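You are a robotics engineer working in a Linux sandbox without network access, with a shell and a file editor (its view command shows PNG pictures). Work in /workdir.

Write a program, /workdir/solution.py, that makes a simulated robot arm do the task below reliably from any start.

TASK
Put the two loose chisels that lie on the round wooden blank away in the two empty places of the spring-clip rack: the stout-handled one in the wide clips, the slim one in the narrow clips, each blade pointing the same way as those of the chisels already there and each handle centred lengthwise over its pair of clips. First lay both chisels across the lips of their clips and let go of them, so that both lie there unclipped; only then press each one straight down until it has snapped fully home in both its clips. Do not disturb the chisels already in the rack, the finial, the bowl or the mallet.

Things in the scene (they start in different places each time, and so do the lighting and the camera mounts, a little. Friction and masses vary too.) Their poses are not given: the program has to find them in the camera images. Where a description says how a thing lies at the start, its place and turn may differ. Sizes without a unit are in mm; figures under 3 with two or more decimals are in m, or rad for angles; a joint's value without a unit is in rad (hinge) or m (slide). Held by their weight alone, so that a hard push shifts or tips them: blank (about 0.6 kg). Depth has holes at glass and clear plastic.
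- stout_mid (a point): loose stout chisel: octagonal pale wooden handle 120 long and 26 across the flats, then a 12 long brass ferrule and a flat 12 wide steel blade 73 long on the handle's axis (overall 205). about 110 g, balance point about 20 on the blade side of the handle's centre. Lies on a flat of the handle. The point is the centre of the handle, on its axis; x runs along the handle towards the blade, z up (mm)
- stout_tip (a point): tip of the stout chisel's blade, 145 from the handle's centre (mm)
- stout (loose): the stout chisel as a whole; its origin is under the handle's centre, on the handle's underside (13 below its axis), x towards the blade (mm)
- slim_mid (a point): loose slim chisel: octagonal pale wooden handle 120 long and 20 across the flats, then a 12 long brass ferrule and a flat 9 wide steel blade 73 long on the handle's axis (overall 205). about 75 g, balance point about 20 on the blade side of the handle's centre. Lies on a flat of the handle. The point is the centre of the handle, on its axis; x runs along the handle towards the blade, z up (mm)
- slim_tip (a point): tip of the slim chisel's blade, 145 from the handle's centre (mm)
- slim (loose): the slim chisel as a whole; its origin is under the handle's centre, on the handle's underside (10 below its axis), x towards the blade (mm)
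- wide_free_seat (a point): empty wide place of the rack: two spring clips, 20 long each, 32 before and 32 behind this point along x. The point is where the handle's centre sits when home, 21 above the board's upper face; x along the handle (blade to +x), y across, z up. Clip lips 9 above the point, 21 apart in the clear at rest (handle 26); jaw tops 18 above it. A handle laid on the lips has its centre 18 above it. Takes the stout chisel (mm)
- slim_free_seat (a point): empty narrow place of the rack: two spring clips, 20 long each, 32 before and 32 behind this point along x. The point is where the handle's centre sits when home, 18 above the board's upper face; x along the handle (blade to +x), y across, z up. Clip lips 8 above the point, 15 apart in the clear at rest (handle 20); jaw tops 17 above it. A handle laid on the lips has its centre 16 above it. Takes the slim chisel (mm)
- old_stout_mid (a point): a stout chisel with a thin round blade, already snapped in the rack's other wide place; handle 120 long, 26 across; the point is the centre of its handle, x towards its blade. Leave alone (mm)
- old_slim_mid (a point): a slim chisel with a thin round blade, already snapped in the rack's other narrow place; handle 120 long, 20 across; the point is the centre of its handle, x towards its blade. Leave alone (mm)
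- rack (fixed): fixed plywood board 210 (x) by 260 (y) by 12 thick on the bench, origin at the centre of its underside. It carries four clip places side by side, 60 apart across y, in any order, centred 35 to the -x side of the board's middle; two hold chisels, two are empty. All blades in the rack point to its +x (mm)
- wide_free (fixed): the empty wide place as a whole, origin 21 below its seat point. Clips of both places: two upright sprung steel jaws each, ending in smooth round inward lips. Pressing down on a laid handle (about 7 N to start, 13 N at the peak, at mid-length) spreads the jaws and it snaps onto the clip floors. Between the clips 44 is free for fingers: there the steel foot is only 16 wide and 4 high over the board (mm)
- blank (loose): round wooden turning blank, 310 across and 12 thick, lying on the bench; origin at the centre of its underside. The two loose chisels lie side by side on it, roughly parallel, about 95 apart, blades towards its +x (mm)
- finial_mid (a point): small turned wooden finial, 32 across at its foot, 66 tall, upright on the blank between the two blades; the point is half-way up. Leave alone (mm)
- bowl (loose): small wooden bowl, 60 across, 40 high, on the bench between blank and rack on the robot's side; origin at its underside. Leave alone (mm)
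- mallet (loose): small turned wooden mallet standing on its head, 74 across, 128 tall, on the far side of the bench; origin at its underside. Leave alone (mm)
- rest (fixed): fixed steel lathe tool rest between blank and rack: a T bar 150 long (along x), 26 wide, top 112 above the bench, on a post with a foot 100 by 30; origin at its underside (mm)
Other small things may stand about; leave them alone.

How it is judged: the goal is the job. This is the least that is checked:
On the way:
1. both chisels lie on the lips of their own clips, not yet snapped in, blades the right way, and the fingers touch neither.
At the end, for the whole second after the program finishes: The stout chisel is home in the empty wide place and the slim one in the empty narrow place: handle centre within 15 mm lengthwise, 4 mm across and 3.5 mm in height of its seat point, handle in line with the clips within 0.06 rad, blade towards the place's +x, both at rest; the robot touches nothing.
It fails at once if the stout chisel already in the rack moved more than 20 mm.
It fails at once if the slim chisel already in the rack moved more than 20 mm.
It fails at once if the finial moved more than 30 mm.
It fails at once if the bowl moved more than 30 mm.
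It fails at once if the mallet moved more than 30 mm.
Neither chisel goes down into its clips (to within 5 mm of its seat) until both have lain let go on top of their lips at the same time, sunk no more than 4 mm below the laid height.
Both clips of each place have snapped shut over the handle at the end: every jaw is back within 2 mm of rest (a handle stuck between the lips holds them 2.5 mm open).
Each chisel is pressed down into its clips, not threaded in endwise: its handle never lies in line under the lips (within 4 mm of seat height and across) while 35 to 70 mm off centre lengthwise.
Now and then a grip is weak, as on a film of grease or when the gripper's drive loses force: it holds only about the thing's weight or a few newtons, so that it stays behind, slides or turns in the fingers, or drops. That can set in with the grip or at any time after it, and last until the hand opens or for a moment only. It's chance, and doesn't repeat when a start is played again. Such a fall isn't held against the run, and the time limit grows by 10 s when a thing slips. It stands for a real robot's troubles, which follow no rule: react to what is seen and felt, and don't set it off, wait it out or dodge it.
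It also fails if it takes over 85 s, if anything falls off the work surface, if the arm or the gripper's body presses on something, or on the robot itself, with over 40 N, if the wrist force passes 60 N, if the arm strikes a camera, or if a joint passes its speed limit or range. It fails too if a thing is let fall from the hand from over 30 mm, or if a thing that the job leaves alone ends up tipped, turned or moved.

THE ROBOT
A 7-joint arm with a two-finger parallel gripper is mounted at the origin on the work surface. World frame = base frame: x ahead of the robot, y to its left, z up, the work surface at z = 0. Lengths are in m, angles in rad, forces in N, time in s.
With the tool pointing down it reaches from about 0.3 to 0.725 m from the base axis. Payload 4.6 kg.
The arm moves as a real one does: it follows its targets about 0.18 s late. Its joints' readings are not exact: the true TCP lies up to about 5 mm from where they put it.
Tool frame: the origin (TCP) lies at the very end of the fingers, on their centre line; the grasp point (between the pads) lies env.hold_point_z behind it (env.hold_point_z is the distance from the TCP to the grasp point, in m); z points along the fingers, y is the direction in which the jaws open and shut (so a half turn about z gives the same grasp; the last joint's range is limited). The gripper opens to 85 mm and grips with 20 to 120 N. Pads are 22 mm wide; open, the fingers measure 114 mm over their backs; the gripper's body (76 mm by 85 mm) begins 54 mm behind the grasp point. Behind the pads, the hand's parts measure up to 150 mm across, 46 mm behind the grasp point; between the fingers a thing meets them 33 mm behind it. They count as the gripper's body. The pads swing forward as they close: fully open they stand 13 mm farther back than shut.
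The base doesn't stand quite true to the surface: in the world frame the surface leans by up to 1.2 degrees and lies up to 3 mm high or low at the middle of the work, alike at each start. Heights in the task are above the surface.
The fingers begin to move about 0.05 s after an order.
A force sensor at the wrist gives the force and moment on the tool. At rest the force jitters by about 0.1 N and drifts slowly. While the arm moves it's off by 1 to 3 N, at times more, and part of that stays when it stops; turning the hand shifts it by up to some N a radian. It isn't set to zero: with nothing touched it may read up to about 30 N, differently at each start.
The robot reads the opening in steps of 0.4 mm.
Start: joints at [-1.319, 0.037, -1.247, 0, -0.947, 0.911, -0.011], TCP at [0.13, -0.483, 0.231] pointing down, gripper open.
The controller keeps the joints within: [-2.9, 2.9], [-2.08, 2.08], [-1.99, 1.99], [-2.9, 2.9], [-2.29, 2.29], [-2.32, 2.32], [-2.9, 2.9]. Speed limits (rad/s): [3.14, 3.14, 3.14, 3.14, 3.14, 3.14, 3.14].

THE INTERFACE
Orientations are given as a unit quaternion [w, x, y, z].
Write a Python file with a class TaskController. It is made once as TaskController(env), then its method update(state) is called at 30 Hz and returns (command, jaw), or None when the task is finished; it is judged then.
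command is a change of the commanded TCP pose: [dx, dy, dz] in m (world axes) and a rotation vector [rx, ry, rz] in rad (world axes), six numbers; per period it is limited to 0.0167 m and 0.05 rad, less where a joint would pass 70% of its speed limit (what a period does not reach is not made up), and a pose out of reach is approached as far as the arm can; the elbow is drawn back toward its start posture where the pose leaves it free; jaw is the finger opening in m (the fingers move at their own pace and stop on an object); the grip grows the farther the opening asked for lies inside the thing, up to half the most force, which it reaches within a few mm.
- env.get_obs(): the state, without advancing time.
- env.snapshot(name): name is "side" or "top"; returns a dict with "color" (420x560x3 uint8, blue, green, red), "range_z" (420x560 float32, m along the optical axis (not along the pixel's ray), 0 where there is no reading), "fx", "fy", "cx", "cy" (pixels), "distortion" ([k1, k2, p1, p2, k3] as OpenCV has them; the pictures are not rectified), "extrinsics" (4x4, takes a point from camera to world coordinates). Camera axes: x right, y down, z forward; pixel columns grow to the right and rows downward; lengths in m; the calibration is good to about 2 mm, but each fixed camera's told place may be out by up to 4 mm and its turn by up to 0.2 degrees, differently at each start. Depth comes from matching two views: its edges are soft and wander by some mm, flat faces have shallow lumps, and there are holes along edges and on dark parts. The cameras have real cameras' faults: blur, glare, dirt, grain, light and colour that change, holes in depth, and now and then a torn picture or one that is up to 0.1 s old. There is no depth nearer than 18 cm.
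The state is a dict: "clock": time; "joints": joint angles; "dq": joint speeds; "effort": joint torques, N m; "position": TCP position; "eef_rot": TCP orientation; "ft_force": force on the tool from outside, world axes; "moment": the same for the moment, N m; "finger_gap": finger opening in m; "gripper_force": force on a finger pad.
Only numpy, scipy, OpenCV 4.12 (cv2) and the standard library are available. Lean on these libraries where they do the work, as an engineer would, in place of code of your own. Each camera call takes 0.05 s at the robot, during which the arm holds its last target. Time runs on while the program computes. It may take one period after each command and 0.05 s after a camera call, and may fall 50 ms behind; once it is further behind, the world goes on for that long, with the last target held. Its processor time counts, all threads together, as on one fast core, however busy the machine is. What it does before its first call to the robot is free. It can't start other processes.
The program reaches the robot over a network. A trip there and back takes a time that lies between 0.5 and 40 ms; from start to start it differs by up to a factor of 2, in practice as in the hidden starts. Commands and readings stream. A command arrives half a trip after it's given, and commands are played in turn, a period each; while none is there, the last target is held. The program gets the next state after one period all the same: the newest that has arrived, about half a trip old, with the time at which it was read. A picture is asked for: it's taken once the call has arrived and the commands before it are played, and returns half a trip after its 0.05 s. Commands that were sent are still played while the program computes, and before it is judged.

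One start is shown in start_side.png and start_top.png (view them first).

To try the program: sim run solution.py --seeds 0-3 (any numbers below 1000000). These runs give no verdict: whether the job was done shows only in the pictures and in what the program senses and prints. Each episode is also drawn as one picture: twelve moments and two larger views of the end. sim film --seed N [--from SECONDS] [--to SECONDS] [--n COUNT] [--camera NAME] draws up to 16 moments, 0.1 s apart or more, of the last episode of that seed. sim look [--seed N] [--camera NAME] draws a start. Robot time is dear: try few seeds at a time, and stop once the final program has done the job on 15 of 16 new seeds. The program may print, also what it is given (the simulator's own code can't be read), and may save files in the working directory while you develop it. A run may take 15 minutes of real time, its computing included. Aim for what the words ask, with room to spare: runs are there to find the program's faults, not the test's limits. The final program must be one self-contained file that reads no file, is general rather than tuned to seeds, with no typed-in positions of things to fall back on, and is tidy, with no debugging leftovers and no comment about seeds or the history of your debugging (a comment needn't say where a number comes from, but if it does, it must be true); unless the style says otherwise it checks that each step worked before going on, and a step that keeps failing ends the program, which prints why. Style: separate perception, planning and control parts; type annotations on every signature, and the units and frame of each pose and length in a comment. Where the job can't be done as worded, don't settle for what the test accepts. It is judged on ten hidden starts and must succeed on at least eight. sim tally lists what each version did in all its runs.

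View /workdir/start_side.png

View /workdir/start_top.png

```bash
cd /workdir; ls -la; sim --help; sim run --help; sim film --help; sim look --help; nproc; python3 -c "import matplotlib"
```

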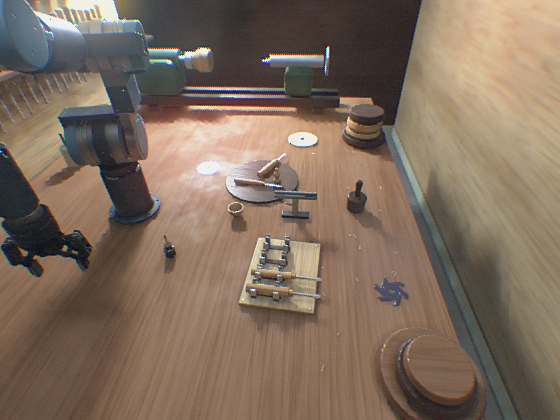

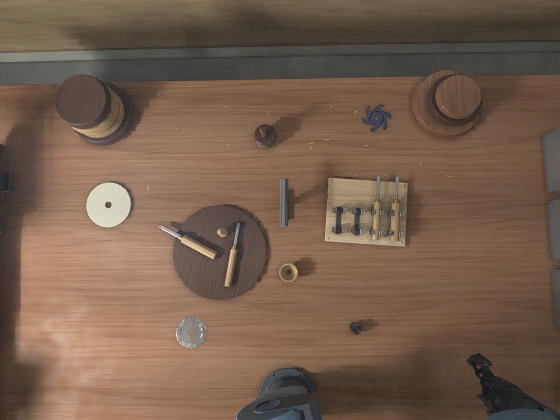

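```text
total 704
drwxr-xr-x  3 agent agent   4096 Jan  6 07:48 .
drwxr-xr-x 23 root  root    4096 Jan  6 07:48 ..
drwxr-xr-x  2 agent agent   4096 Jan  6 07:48 pics
-rw-r--r--  1 agent agent 375481 Jan  1  1970 start_side.png
-rw-r--r--  1 agent agent 331609 Jan  1  1970 start_top.png
usage: sim [-h] {run,look,film,tally} ...

positional arguments:
  {run,look,film,tally}

options:
  -h, --help            show this help message and exit
usage: sim run [-h] [--seeds SEEDS] [--film] program

positional arguments:
  program

options:
  -h, --help     show this help message and exit
  --seeds SEEDS
  --film
usage: sim film [-h] [--seed SEED] [--from START] [--to STOP] [--n N]
                [--camera CAMERA]

options:
  -h, --help       show this help message and exit
  --seed SEED
  --from START
  --to STOP
  --n N
  --camera CAMERA
usage: sim look [-h] [--seed SEED] [--camera CAMERA]

options:
  -h, --help       show this help message and exit
  --seed SEED
  --camera CAMERA
4
Traceback (most recent call last):
  File "<string>", line 1, in <module>
    import matplotlib
ModuleNotFoundError: No module named 'matplotlib'
```

```bash
cd /workdir; mkdir -p data; cat > grab.py <<'E'
import numpy as np, pickle, time, os
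class TaskController:
    def __init__(s, env):
        s.env=env
        d={'obs':env.get_obs(),'hp':env.hold_point_z}
        d['top']=[env.snapshot('top') for i in range(6)]
        d['side']=[env.snapshot('side') for i in range(6)]
        n=len([f for f in os.listdir('/workdir/data') if f.startswith('g')])
        pickle.dump(d,open(f'/workdir/data/g{n}.pkl','wb'))
        print(n,d['obs'],d['hp'], [a for a in dir(env) if not a.startswith('_')])
        for c in('top','side'):
            print({k:v for k,v in d[c][0].items() if k not in('color','range_z')})
    def update(s,st): return None
E
time sim run grab.py --seeds 0-1; ls pics data; sim tally
```

```text
seed 0: ran (1.96 s)
  peaks (forces smoothed over 0.04 s; joint_speed as a share of its limit): {'wrist_N': 0.06, 'joint_speed': 0.0}
  printed:
    0 {'clock': 0.0, 'joints': array([-1.31930876e+00,  3.71415230e-02, -1.24719488e+00,  6.13437401e-05,
           -9.47196276e-01,  9.10678885e-01, -1.12838451e-02]), 'dq': array([-0.00123884, -0.00155501, -0.00088417, -0.00022845,  0.00099951,
            0.00265798,  0.00013801]), 'effort': array([-2.88536401e-02, -5.42040580e+01,  4.81531903e+01, -2.95974360e+00,
            5.48408072e+00, -8.21028904e-02,  2.02265887e-02]), 'position': array([ 0.12985879, -0.48265099,  0.23104367]), 'eef_rot': array([-2.14165123e-04,  7.93644042e-01, -6.08382313e-01, -2.25301539e-04]), 'ft_force': array([  7.23676912,  13.99497248, -23.44705789]), 'moment': array([ 0.48581248, -0.02199184,  0.13476477]), 'gripper_force': 0.0, 'finger_gap': 0.08536} 0.0187 ['PlanningError', 'get_obs', 'hold_point_z', 'snapshot']
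    {'fx': 404.2675, 'fy': 404.39000000000004, 'cx': 282.69666666666666, 'cy': 211.36083333333335, 'distortion': array([ 5.900e-03, -4.444e-02, -1.500e-04, -7.000e-05,  3.001e-02]), 'extrinsics': array([[ 0.01242788, -0.99592489,  0.08932617,  0.45636697],
           [-0.99974155, -0.01067526,  0.02007143, -0.0309224 ],
           [-0.01903606, -0.08955252, -0.99580017,  1.31549464],
           [ 0.        ,  0.        ,  0.        ,  1.        ]])}
    {'fx': 320.88875, 'fy': 320.94125, 'cx': 280.62, 'cy': 202.71, 'distortion': array([-3.283e-02,  3.659e-02, -2.300e-04,  3.000e-05, -1.260e-02]), 'extrinsics': array([[ 0.99798452,  0.02577952, -0.05798547,  0.63901735],
           [ 0.06125694, -0.62993177,  0.77423095, -0.90181882],
           [-0.01656759, -0.77622251, -0.63024133,  0.78308649],
           [ 0.        ,  0.        ,  0.        ,  1.        ]])}
seed 1: ran (1.94 s)
  peaks (forces smoothed over 0.04 s; joint_speed as a share of its limit): {'wrist_N': 0.06, 'joint_speed': 0.0}
  printed:
    1 {'clock': 0.0, 'joints': array([-1.31929832e+00,  3.71510848e-02, -1.24720943e+00,  5.09583178e-05,
           -9.47193329e-01,  9.10706482e-01, -1.13044677e-02]), 'dq': array([-0.00103976, -0.00104942,  0.0017132 ,  0.00094929,  0.0011704 ,
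            0.0016246 ,  0.00052804]), 'effort': array([-2.59067044e-02, -5.41821300e+01,  4.81637319e+01, -2.93364077e+00,
            5.50361390e+00, -7.36810019e-02,  1.98832552e-02]), 'position': array([ 0.12985556, -0.48263688,  0.23103217]), 'eef_rot': array([-2.25297797e-04,  7.93652589e-01, -6.08371150e-01, -2.47556509e-04]), 'ft_force': array([  2.10781577, -13.28056853,  -6.04448846]), 'moment': array([ 0.03767125, -0.02349545,  0.04708316]), 'gripper_force': 0.0, 'finger_gap': 0.08536} 0.0187 ['PlanningError', 'get_obs', 'hold_point_z', 'snapshot']
    {'fx': 404.2675, 'fy': 404.39000000000004, 'cx': 282.69666666666666, 'cy': 211.36083333333335, 'distortion': array([ 5.900e-03, -4.444e-02, -1.500e-04, -7.000e-05,  3.001e-02]), 'extrinsics': array([[ 0.0143148 , -0.99561402,  0.09245441,  0.45807433],
           [-0.99988318, -0.01474873, -0.00401187, -0.01069453],
           [ 0.00535785, -0.09238618, -0.99570884,  1.29933366],
           [ 0.        ,  0.        ,  0.        ,  1.        ]])}
    {'fx': 320.88875, 'fy': 320.94125, 'cx': 280.62, 'cy': 202.71, 'distortion': array([-3.283e-02,  3.659e-02, -2.300e-04,  3.000e-05, -1.260e-02]), 'extrinsics': array([[ 0.99485437,  0.05335267, -0.08612939,  0.65540509],
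           [ 0.10069456, -0.61463752,  0.78235627, -0.90409154],
           [-0.01119756, -0.78700331, -0.61684714,  0.77849896],
           [ 0.        ,  0.        ,  0.        ,  1.        ]])}
2 run
data:
g0.pkl
g1.pkl

pics:
version 1, grab.py: 2 runs, on seeds 0-1; peak wrist force 0 N, highest fall 0 mm, largest shift of a thing to be left alone 0 mm
The program as it stands hasn't run.

real	0m9.594s
user	0m0.025s
sys	0m0.004s
```

```bash
cd /workdir; sim run grab.py --seeds 2-11 | grep -c ran; cat > v.py <<'E'
import pickle,numpy as np,cv2,sys
ims=[]
for n in range(12):
    d=pickle.load(open(f'data/g{n}.pkl','rb'))
    c=np.median([s['color'] for s in d['top']],0).astype(np.uint8)
    ims.append(cv2.resize(c[110:350,120:460],None,fx=1.6,fy=1.6,interpolation=cv2.INTER_CUBIC))
cv2.imwrite('a.png',np.vstack([np.hstack(ims[i*3:i*3+3]) for i in range(4)]))
E
python3 v.py; sim look --seed 0; ls pics
```

View /workdir/a.png

```text
10
picture: /workdir/pics/look_1.png
look_1.png
```

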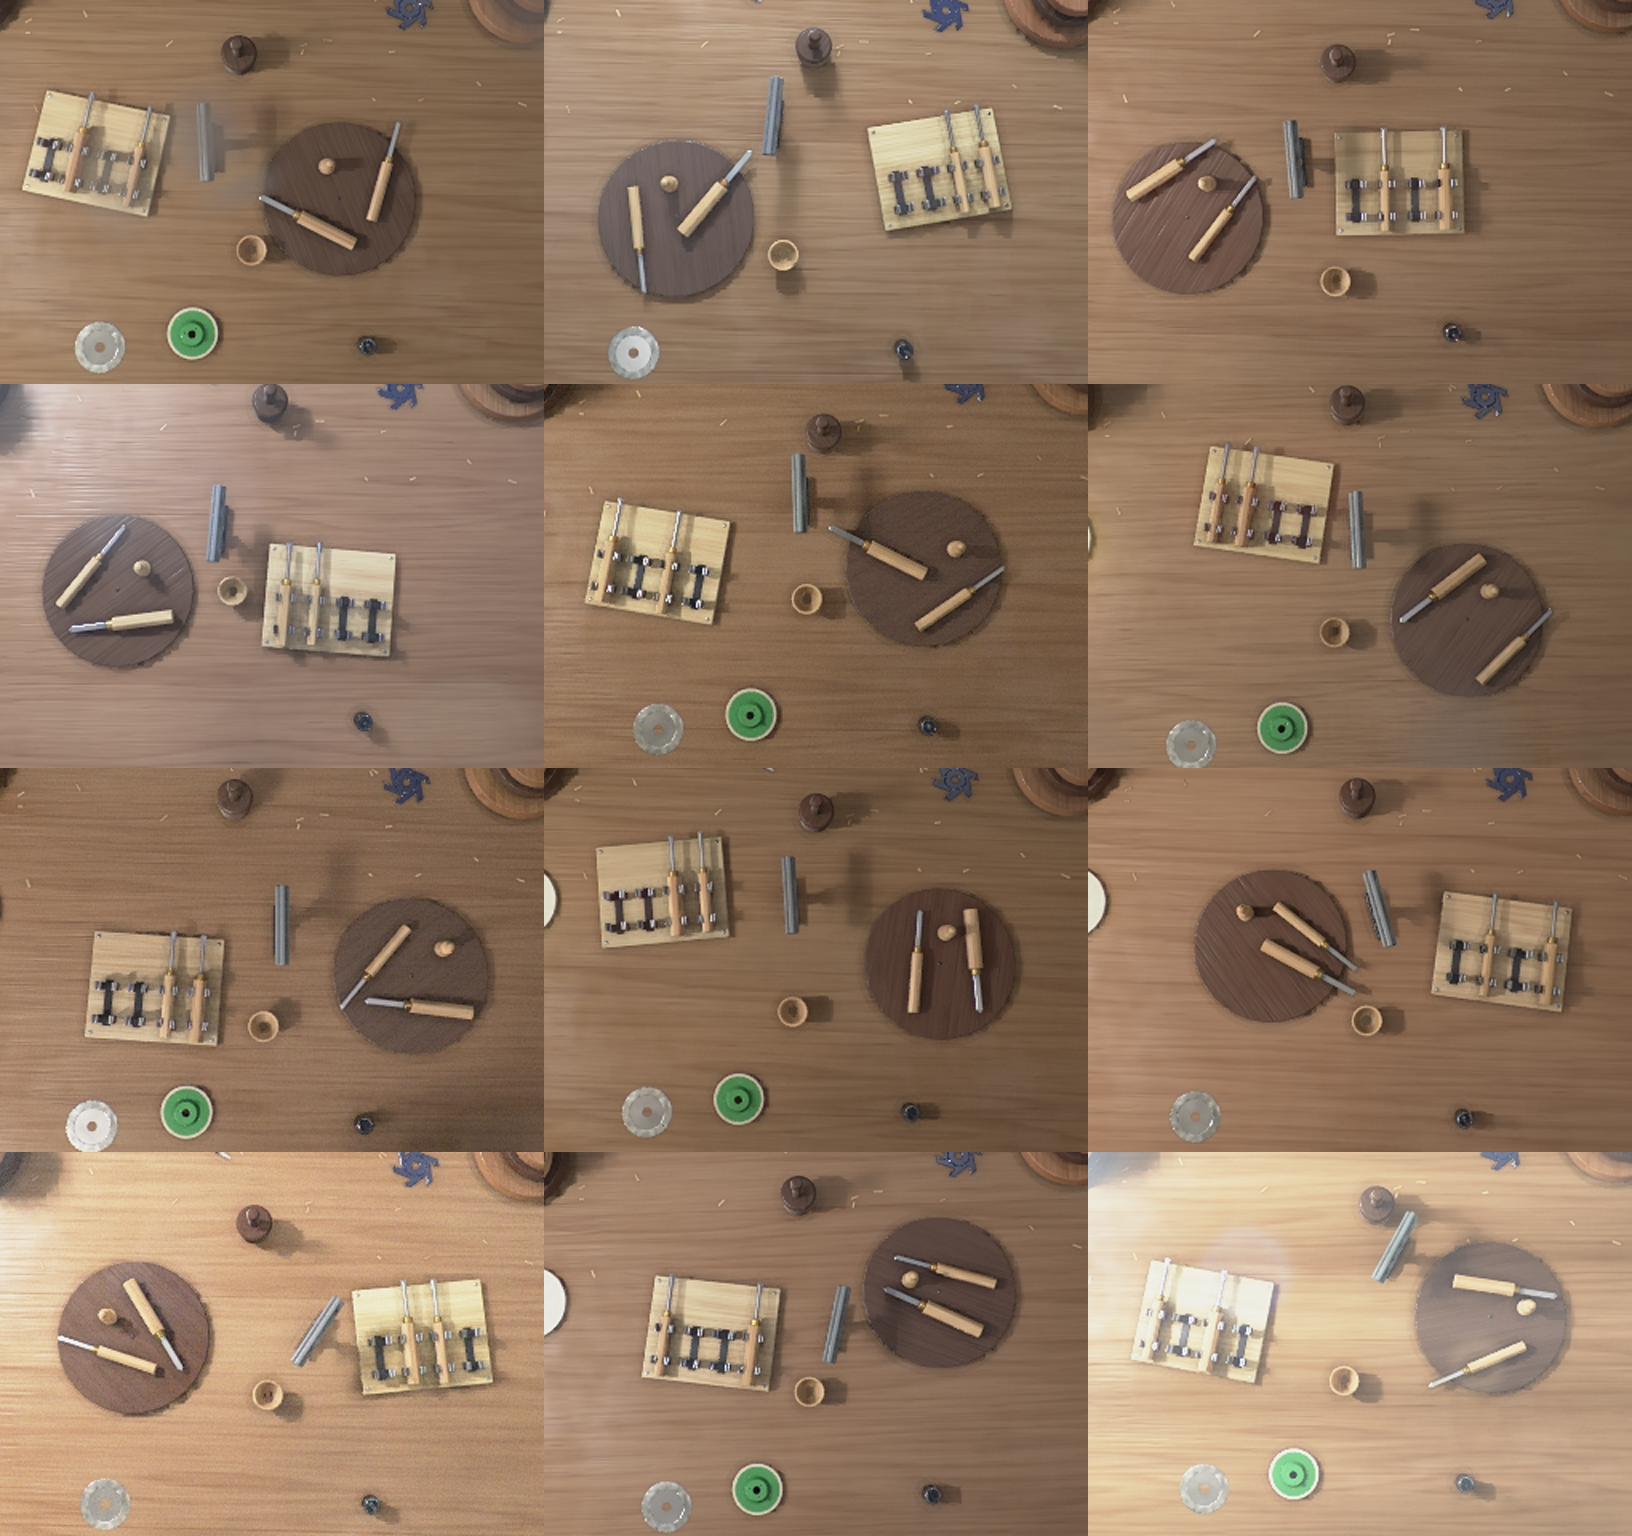

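```bash
cd /workdir; cat > v2.py <<'E'
import pickle,numpy as np,cv2,sys
def cloud(s,z):
    K=np.array([[s['fx'],0,s['cx']],[0,s['fy'],s['cy']],[0,0,1]])
    u,v=np.meshgrid(np.arange(560.),np.arange(420.))
    r=cv2.undistortPoints(np.stack([u,v],-1).reshape(-1,1,2),K,s['distortion']).reshape(420,560,2)
    p=np.dstack([r*z[...,None],z]);T=s['extrinsics']
    return p@T[:3,:3].T+T[:3,3]
rows=[]
for n in (0,7,11):
    d=pickle.load(open(f'data/g{n}.pkl','rb'))
    row=[]
    zs=np.array([s['range_z'] for s in d['top']]);zs[zs==0]=np.nan
    for z in (zs[0],np.nanmedian(zs,0)):
        P=cloud(d['top'][0],z)
        m=np.isfinite(z)&(abs(P[...,2])<.02)&(P[...,0]>.2)&(P[...,0]<.8)&(abs(P[...,1])<.5)
        for it in range(5):
            A=np.c_[P[m][:,:2],np.ones(m.sum())];c=np.linalg.lstsq(A,P[m][:,2],rcond=None)[0]
            h=P[...,2]-P[...,:2]@c[:2]-c[2]; m&=abs(h)<max(.003,.01/(it+1))
        print(n,c,h[m].std(),c@[.5,0,1])
        im=cv2.applyColorMap(np.clip(np.nan_to_num(h+.005)/.06*255,0,255).astype(np.uint8),cv2.COLORMAP_TURBO);im[~np.isfinite(z)]=0
        row.append(cv2.resize(im[140:300,125:400],None,fx=3,fy=3,interpolation=cv2.INTER_NEAREST))
    rows.append(np.hstack(row))
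cv2.imwrite('a.png',np.vstack(rows))
rows=[]
for n in (0,7,11):
    d=pickle.load(open(f'data/g{n}.pkl','rb'))
    rows.append(np.hstack([cv2.resize(d['top'][0]['color'][140:300,125:400],None,fx=3,fy=3,interpolation=cv2.INTER_CUBIC),cv2.resize(d['side'][0]['color'][140:330,130:405],(825,480),interpolation=cv2.INTER_CUBIC)]))
cv2.imwrite('b.png',np.vstack(rows))
E
python3 v2.py 2>/dev/null
```

View /workdir/a.png

View /workdir/b.png

View /workdir/pics/look_1.png

```text
0 [-0.00909612  0.0190987   0.00504158] 0.0016235077712126041 0.0004935137963759956
0 [-0.00910874  0.01867662  0.00468088] 0.0014945680040584313 0.00012651098253031387
7 [-0.00764662  0.01755185  0.00363692] 0.0016073215874084347 -0.00018638762266482605
7 [-0.00841393  0.0175579   0.00359743] 0.0014835032351832838 -0.0006095350571491999
11 [-0.00812532  0.0185979   0.00068165] 0.0015968886771037024 -0.0033810098602760374
11 [-0.00973749  0.01913793  0.00117936] 0.0014799702205638282 -0.0036893879041028895
```

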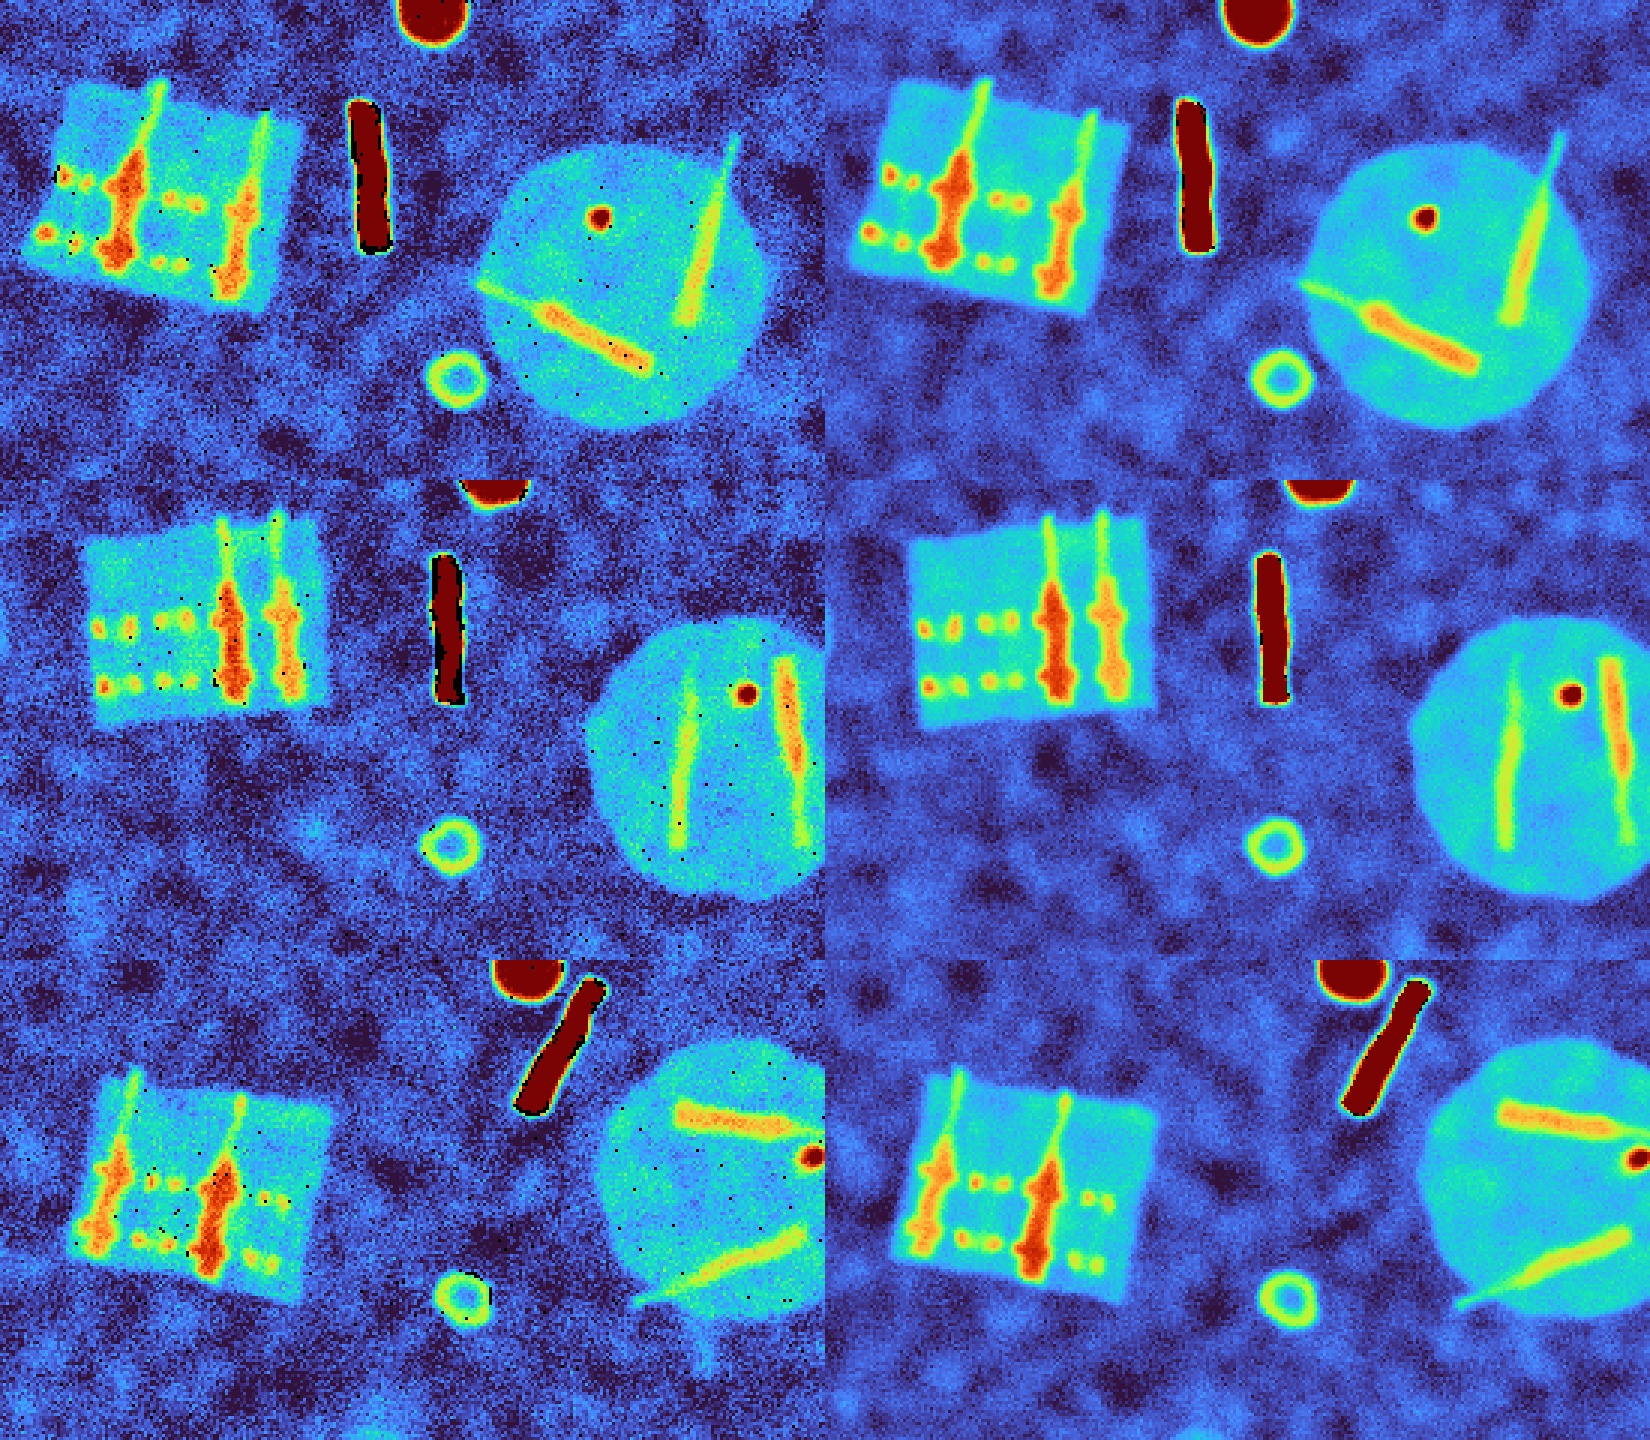

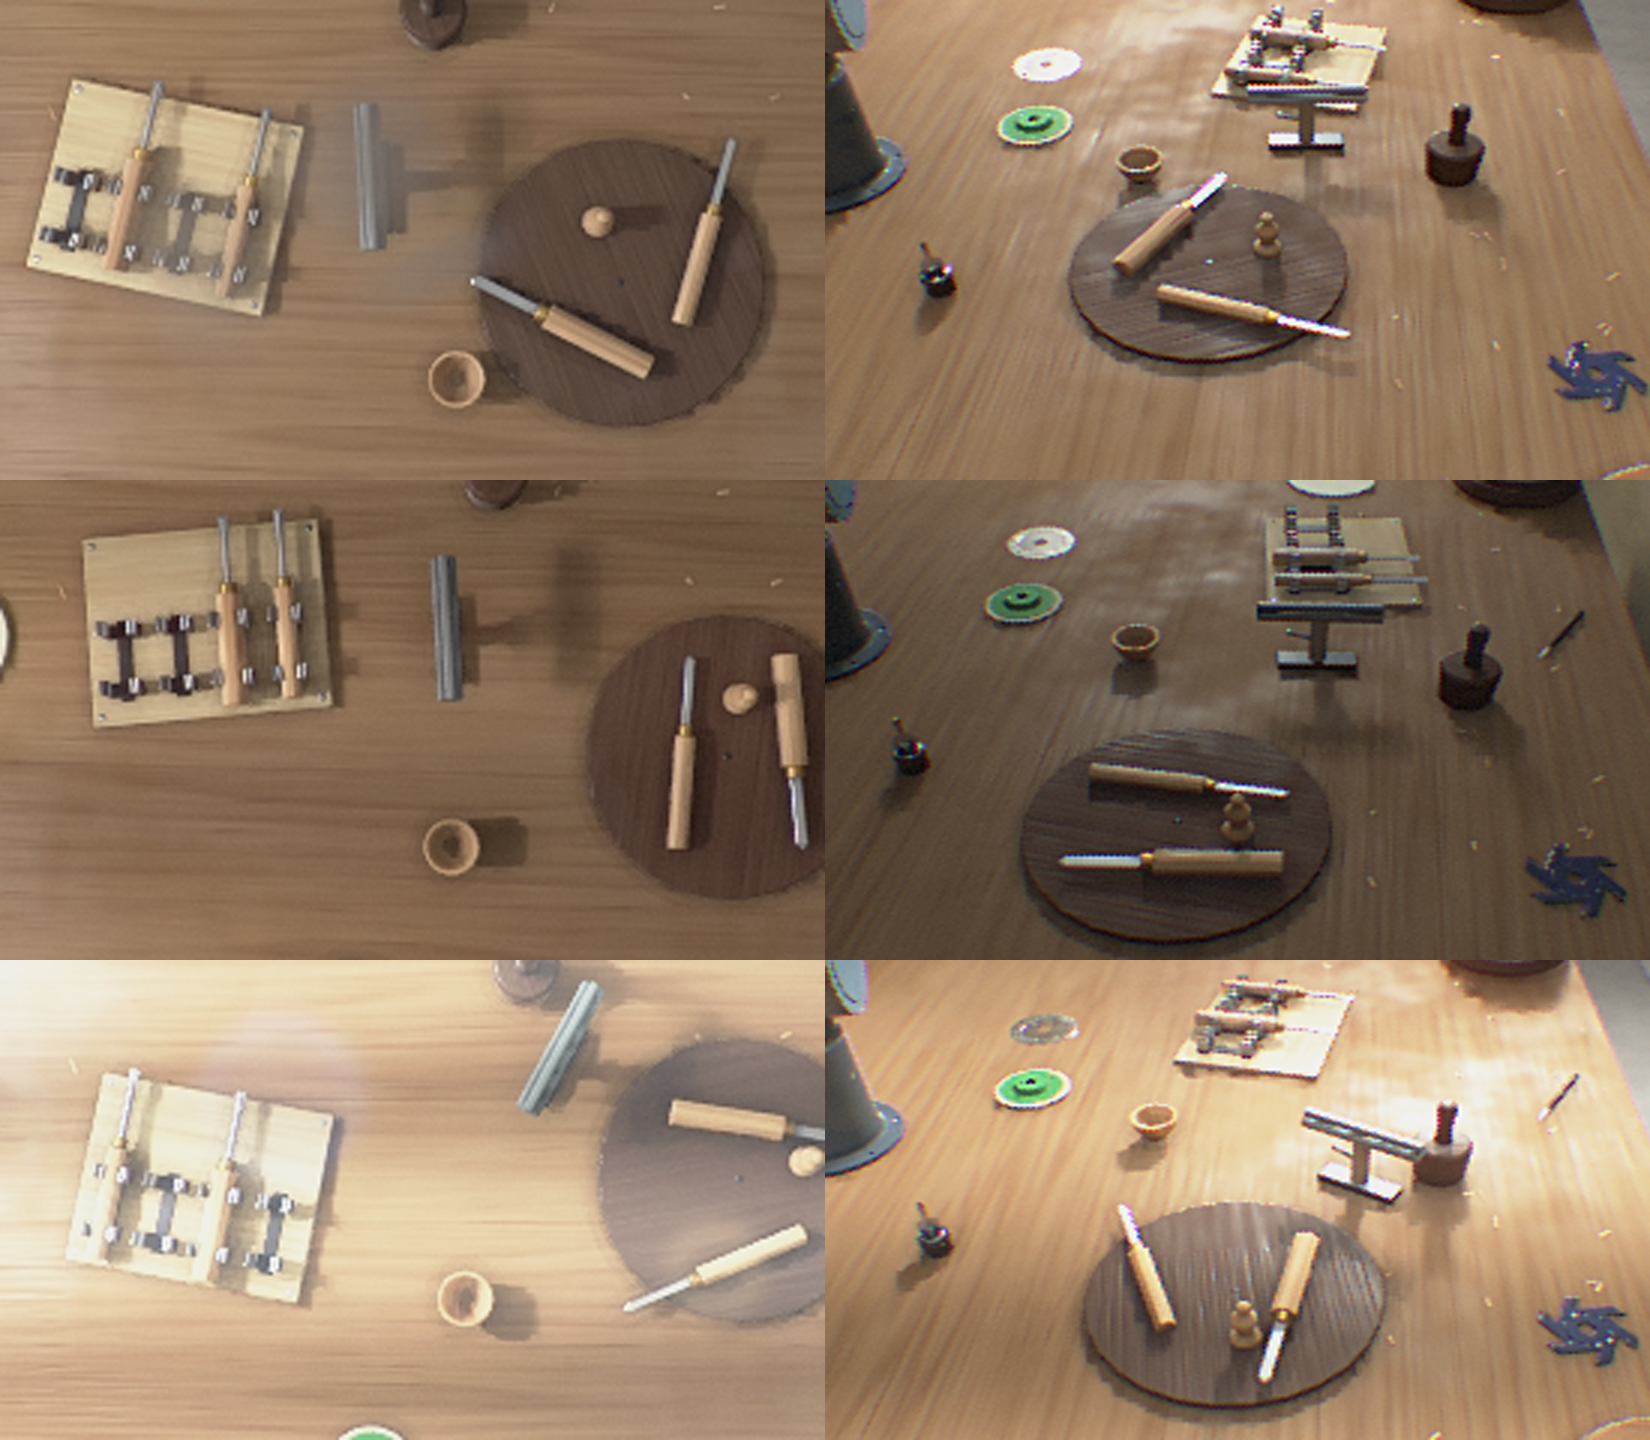

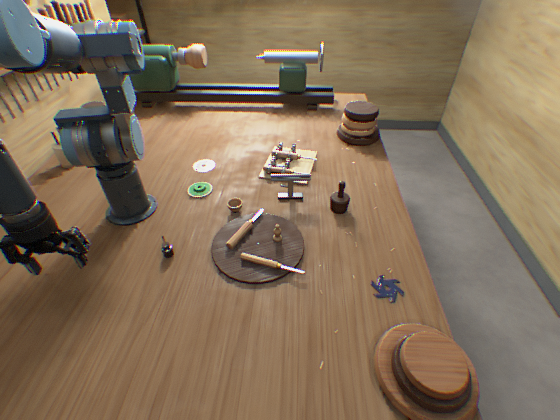

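```bash
cd /workdir; cat > perc.py <<'E'
from __future__ import annotations
import math, warnings
from dataclasses import dataclass, field
from typing import Any, Callable, Generator, Optional
import cv2
import numpy as np
from scipy import ndimage, optimize
from scipy.spatial.transform import Rotation
Array = np.ndarray

def unit(yaw): return np.array([math.cos(yaw), math.sin(yaw), 0.0])
def wrap(a): return (a+math.pi)%(2*math.pi)-math.pi
@dataclass
class Pose:
    p: Array
    yaw: float
    pitch: float=0.0
    def rot(self): return Rotation.from_euler("ZY",[self.yaw,self.pitch]).as_matrix()
    def at(self,local): return np.asarray(local,float)@self.rot().T+self.p
    def local(self,pts): return (np.asarray(pts,float)-self.p)@self.rot()
_rays={}
class View:
    def __init__(self, shots, bench=None):
        s=shots[0]
        self.K=np.array([[s['fx'],0,s['cx']],[0,s['fy'],s['cy']],[0,0,1]]);self.dist=np.asarray(s['distortion'],float)
        self.color=np.median([x['color'] for x in shots],0).astype(np.float32)
        zs=np.sort([x['range_z'] for x in shots],0); n=(zs>0).sum(0)
        z=np.take_along_axis(zs,np.minimum(len(shots)-n+n//2,len(shots)-1)[None],0)[0]
        self.valid=z>0
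        idx=ndimage.distance_transform_edt(~self.valid,return_distances=False,return_indices=True); z=z[tuple(idx)]
        u,v=np.meshgrid(np.arange(560.),np.arange(420.))
        r=cv2.undistortPoints(np.stack([u,v],-1).reshape(-1,1,2),self.K,self.dist).reshape(420,560,2)
        cam=np.dstack([r*z[...,None],z]);T=s['extrinsics']
        if bench is None:
            P=(cam@T[:3,:3].T+T[:3,3])[::3,::3].reshape(-1,3)
            P=P[(abs(P[:,2])<.025)&(P[:,0]>.2)&(P[:,0]<.8)&(abs(P[:,1])<.6)]
            A=np.c_[P[:,:2],np.ones(len(P))];m=np.ones(len(P),bool)
            for tol in(.008,.005,.004,.0035,.0035,.0035):
                c=np.linalg.lstsq(A[m],P[m,2],rcond=None)[0];m=abs(P[:,2]-A@c)<tol
            n=np.array([-c[0],-c[1],1]);n/=np.linalg.norm(n)
            bench=np.eye(4);bench[:3,:3]=Rotation.from_rotvec(np.cross([0,0,1],n)).as_matrix();bench[2,3]=c[2]
        self.bench=bench
        self.T=np.linalg.inv(bench)@T
        self.points=cam@self.T[:3,:3].T+self.T[:3,3]
        self.height=self.points[...,2].astype(np.float32)
    def pixels(self,p):
        c=(p-self.T[:3,3])@self.T[:3,:3];x=c[...,0]/c[...,2];y=c[...,1]/c[...,2]
        k1,k2,p1,p2,k3=self.dist;r=x*x+y*y;g=1+r*(k1+r*(k2+r*k3))
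        return ((x*g+2*p1*x*y+p2*(r+2*x*x))*self.K[0,0]+self.K[0,2]).astype(np.float32),((y*g+p1*(r+2*y*y)+2*p2*x*y)*self.K[1,1]+self.K[1,2]).astype(np.float32)
    def patch(self,img,pose,xs,ys,z=0.):
        X,Y=np.meshgrid(xs,ys,indexing='ij')
        u,v=self.pixels(pose.at(np.dstack([X,Y,np.full_like(X,z)])))
        return cv2.remap(img,u,v,cv2.INTER_CUBIC,borderMode=cv2.BORDER_REPLICATE)
CELL=.004
XS=np.arange(.16,.86,CELL);YS=np.arange(-.64,.64,CELL)
O=Pose(np.zeros(3),0.)
def stencil(yaw,half):
    g=np.arange(-half,half+1)*CELL;X,Y=np.meshgrid(g,g,indexing='ij')
    return X*math.cos(yaw)+Y*math.sin(yaw),-X*math.sin(yaw)+Y*math.cos(yaw)
def rack_coarse(v):
    h=v.patch(v.height,O,XS,YS,.012)
    up=(np.clip((h-.003)/.006,0,1)*2-1).astype(np.float32);up[h>.065]=0
    best=(-9,)
    for yaw in np.arange(-math.pi/2,math.pi/2,math.radians(5)):
        x,y=stencil(yaw,50);d=np.maximum(abs(x)-.105,abs(y)-.13)
        k=((d<0)&(d>-.03)).astype(np.float32)-((d>0)&(d<.02))
        r=cv2.filter2D(up,-1,(k/abs(k).sum()).astype(np.float32));i=np.unravel_index(r.argmax(),r.shape)
        if r[i]>best[0]:best=(r[i],Pose(np.array([XS[i[0]],YS[i[1]],0.]),yaw))
    return best
def edge_fit(v,pose,pts,nrm,reach,turn):
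    # pts,nrm local; maximise contrast across edges
    def score(q):
        P=Pose(pose.p+np.array([q[0],q[1],0])*1e-3,pose.yaw+q[2]*.01,pose.pitch)
        u,w=v.pixels(P.at(np.stack([pts-nrm*reach,pts+nrm*reach])))
        c=cv2.remap(v.color,u,w,cv2.INTER_LINEAR)
        return -np.sqrt(np.linalg.norm(c[0]-c[1],axis=-1)+1).mean(),P
    return score
def rack_fine(v,pose):
    t=np.linspace(-.92,.92,40);o=np.ones(40);z=o*.012
    pts=np.vstack([np.c_[s*.105*o,t*.13,z] for s in(1,-1)]+[np.c_[t*.105,s*.13*o,z] for s in(1,-1)])
    nrm=np.repeat([[1,0,0],[-1,0,0],[0,1,0],[0,-1,0]],40,0)
    img=np.log(v.color[...,1]+10)*2-np.log(v.color[...,2]+10)
    for reach in(.008,.004,.0025):
        def f(q):
            P=Pose(pose.p+np.array([q[0],q[1],0])*1e-3,pose.yaw+q[2]*.01)
            u,w=v.pixels(P.at(np.stack([pts-nrm*reach,pts+nrm*reach])))
            c=cv2.remap(img,u,w,cv2.INTER_LINEAR)
            return -np.tanh((c[0]-c[1])/.4).mean()
        r=optimize.minimize(f,np.zeros(3),method='Nelder-Mead',options=dict(initial_simplex=np.vstack([np.zeros(3),np.eye(3)*reach*600]),xatol=.05,fatol=1e-3))
        q=r.x;pose=Pose(pose.p+np.array([q[0],q[1],0])*1e-3,pose.yaw+q[2]*.01)
    return pose,r.fun
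if __name__=='__main__':
    import pickle,time
    ims=[];hs=[]
    for n in range(12):
        d=pickle.load(open(f'data/g{n}.pkl','rb'));t=time.time()
        v=View(d['top'][:5]);t1=time.time()
        s,p=rack_coarse(v);t2=time.time();p2,f=rack_fine(v,p)
        print(n,round(s,2),p2.p.round(4),round(p2.yaw,3),(p2.p-p.p).round(4),round(p2.yaw-p.yaw,3),round(f,2),round(t1-t,2),round(t2-t1,2),round(time.time()-t2,2))
        xs=np.arange(.125,-.125,-.0006);ys=np.arange(.15,-.15,-.0006)
        im=np.clip(v.patch(v.color,p2,xs,ys,.014),0,255).astype(np.uint8)
        px=lambda x,y:(int((.15-y)/.0006),int((.125-x)/.0006))
        cv2.rectangle(im,px(.105,.13),px(-.105,-.13),(255,0,0),1)
        for y in(-.09,-.03,.03,.09):cv2.drawMarker(im,px(-.035,y),(0,255,0),0,8)
        ims.append(im)
        h=v.patch(v.height,p2,xs,ys,.04);hs.append(cv2.applyColorMap(np.clip(h/.055*255,0,255).astype(np.uint8),cv2.COLORMAP_TURBO))
    cv2.imwrite('a.png',np.vstack([np.hstack(ims[i*3:i*3+3]) for i in range(4)]))
    cv2.imwrite('b.png',np.vstack([np.hstack(hs[i*3:i*3+3]) for i in range(4)]))
E
python3 perc.py
```

View /workdir/a.png

View /workdir/b.png

```text
0 0.84 [0.5898 0.3292 0.    ] -0.196 [0.0018 0.0012 0.    ] -0.021 -0.85 0.1 0.1 0.01
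1 0.85 [ 0.5709 -0.2858  0.    ] 0.18 [-0.0011  0.0022  0.    ] 0.005 -0.86 0.1 0.09 0.01
2 0.83 [ 0.5132 -0.1124  0.    ] 0.035 [ 0.0012 -0.0004  0.    ] 0.035 -0.78 0.08 0.09 0.01
3 0.86 [ 0.4585 -0.1521  0.    ] -0.088 [-0.0015 -0.0001  0.    ] -0.001 -0.9 0.07 0.09 0.01
4 0.86 [0.5338 0.3187 0.    ] -0.164 [-0.0022  0.0027  0.    ] 0.01 -0.88 0.09 0.1 0.01
5 0.85 [0.6842 0.1572 0.    ] -0.17 [0.0002 0.0012 0.    ] 0.005 -0.88 0.07 0.1 0.01
6 0.85 [0.4722 0.1935 0.    ] -0.049 [0.0002 0.0015 0.    ] 0.038 -0.86 0.08 0.1 0.01
7 0.84 [0.6469 0.2941 0.    ] 0.113 [-0.0011  0.0021  0.    ] 0.026 -0.85 0.07 0.1 0.01
8 0.85 [ 0.5455 -0.2942  0.    ] -0.11 [-0.0025  0.0018  0.    ] -0.023 -0.87 0.08 0.1 0.01
9 0.85 [ 0.5507 -0.3149  0.    ] 0.112 [-0.0013  0.0011  0.    ] 0.025 -0.85 0.08 0.1 0.01
10 0.86 [0.5448 0.2152 0.    ] -0.139 [-0.0032 -0.0008  0.    ] 0.036 -0.88 0.09 0.1 0.01
11 0.84 [0.5392 0.3157 0.    ] -0.187 [-0.0048 -0.0003  0.    ] -0.013 -0.58 0.06 0.1 0.01
```

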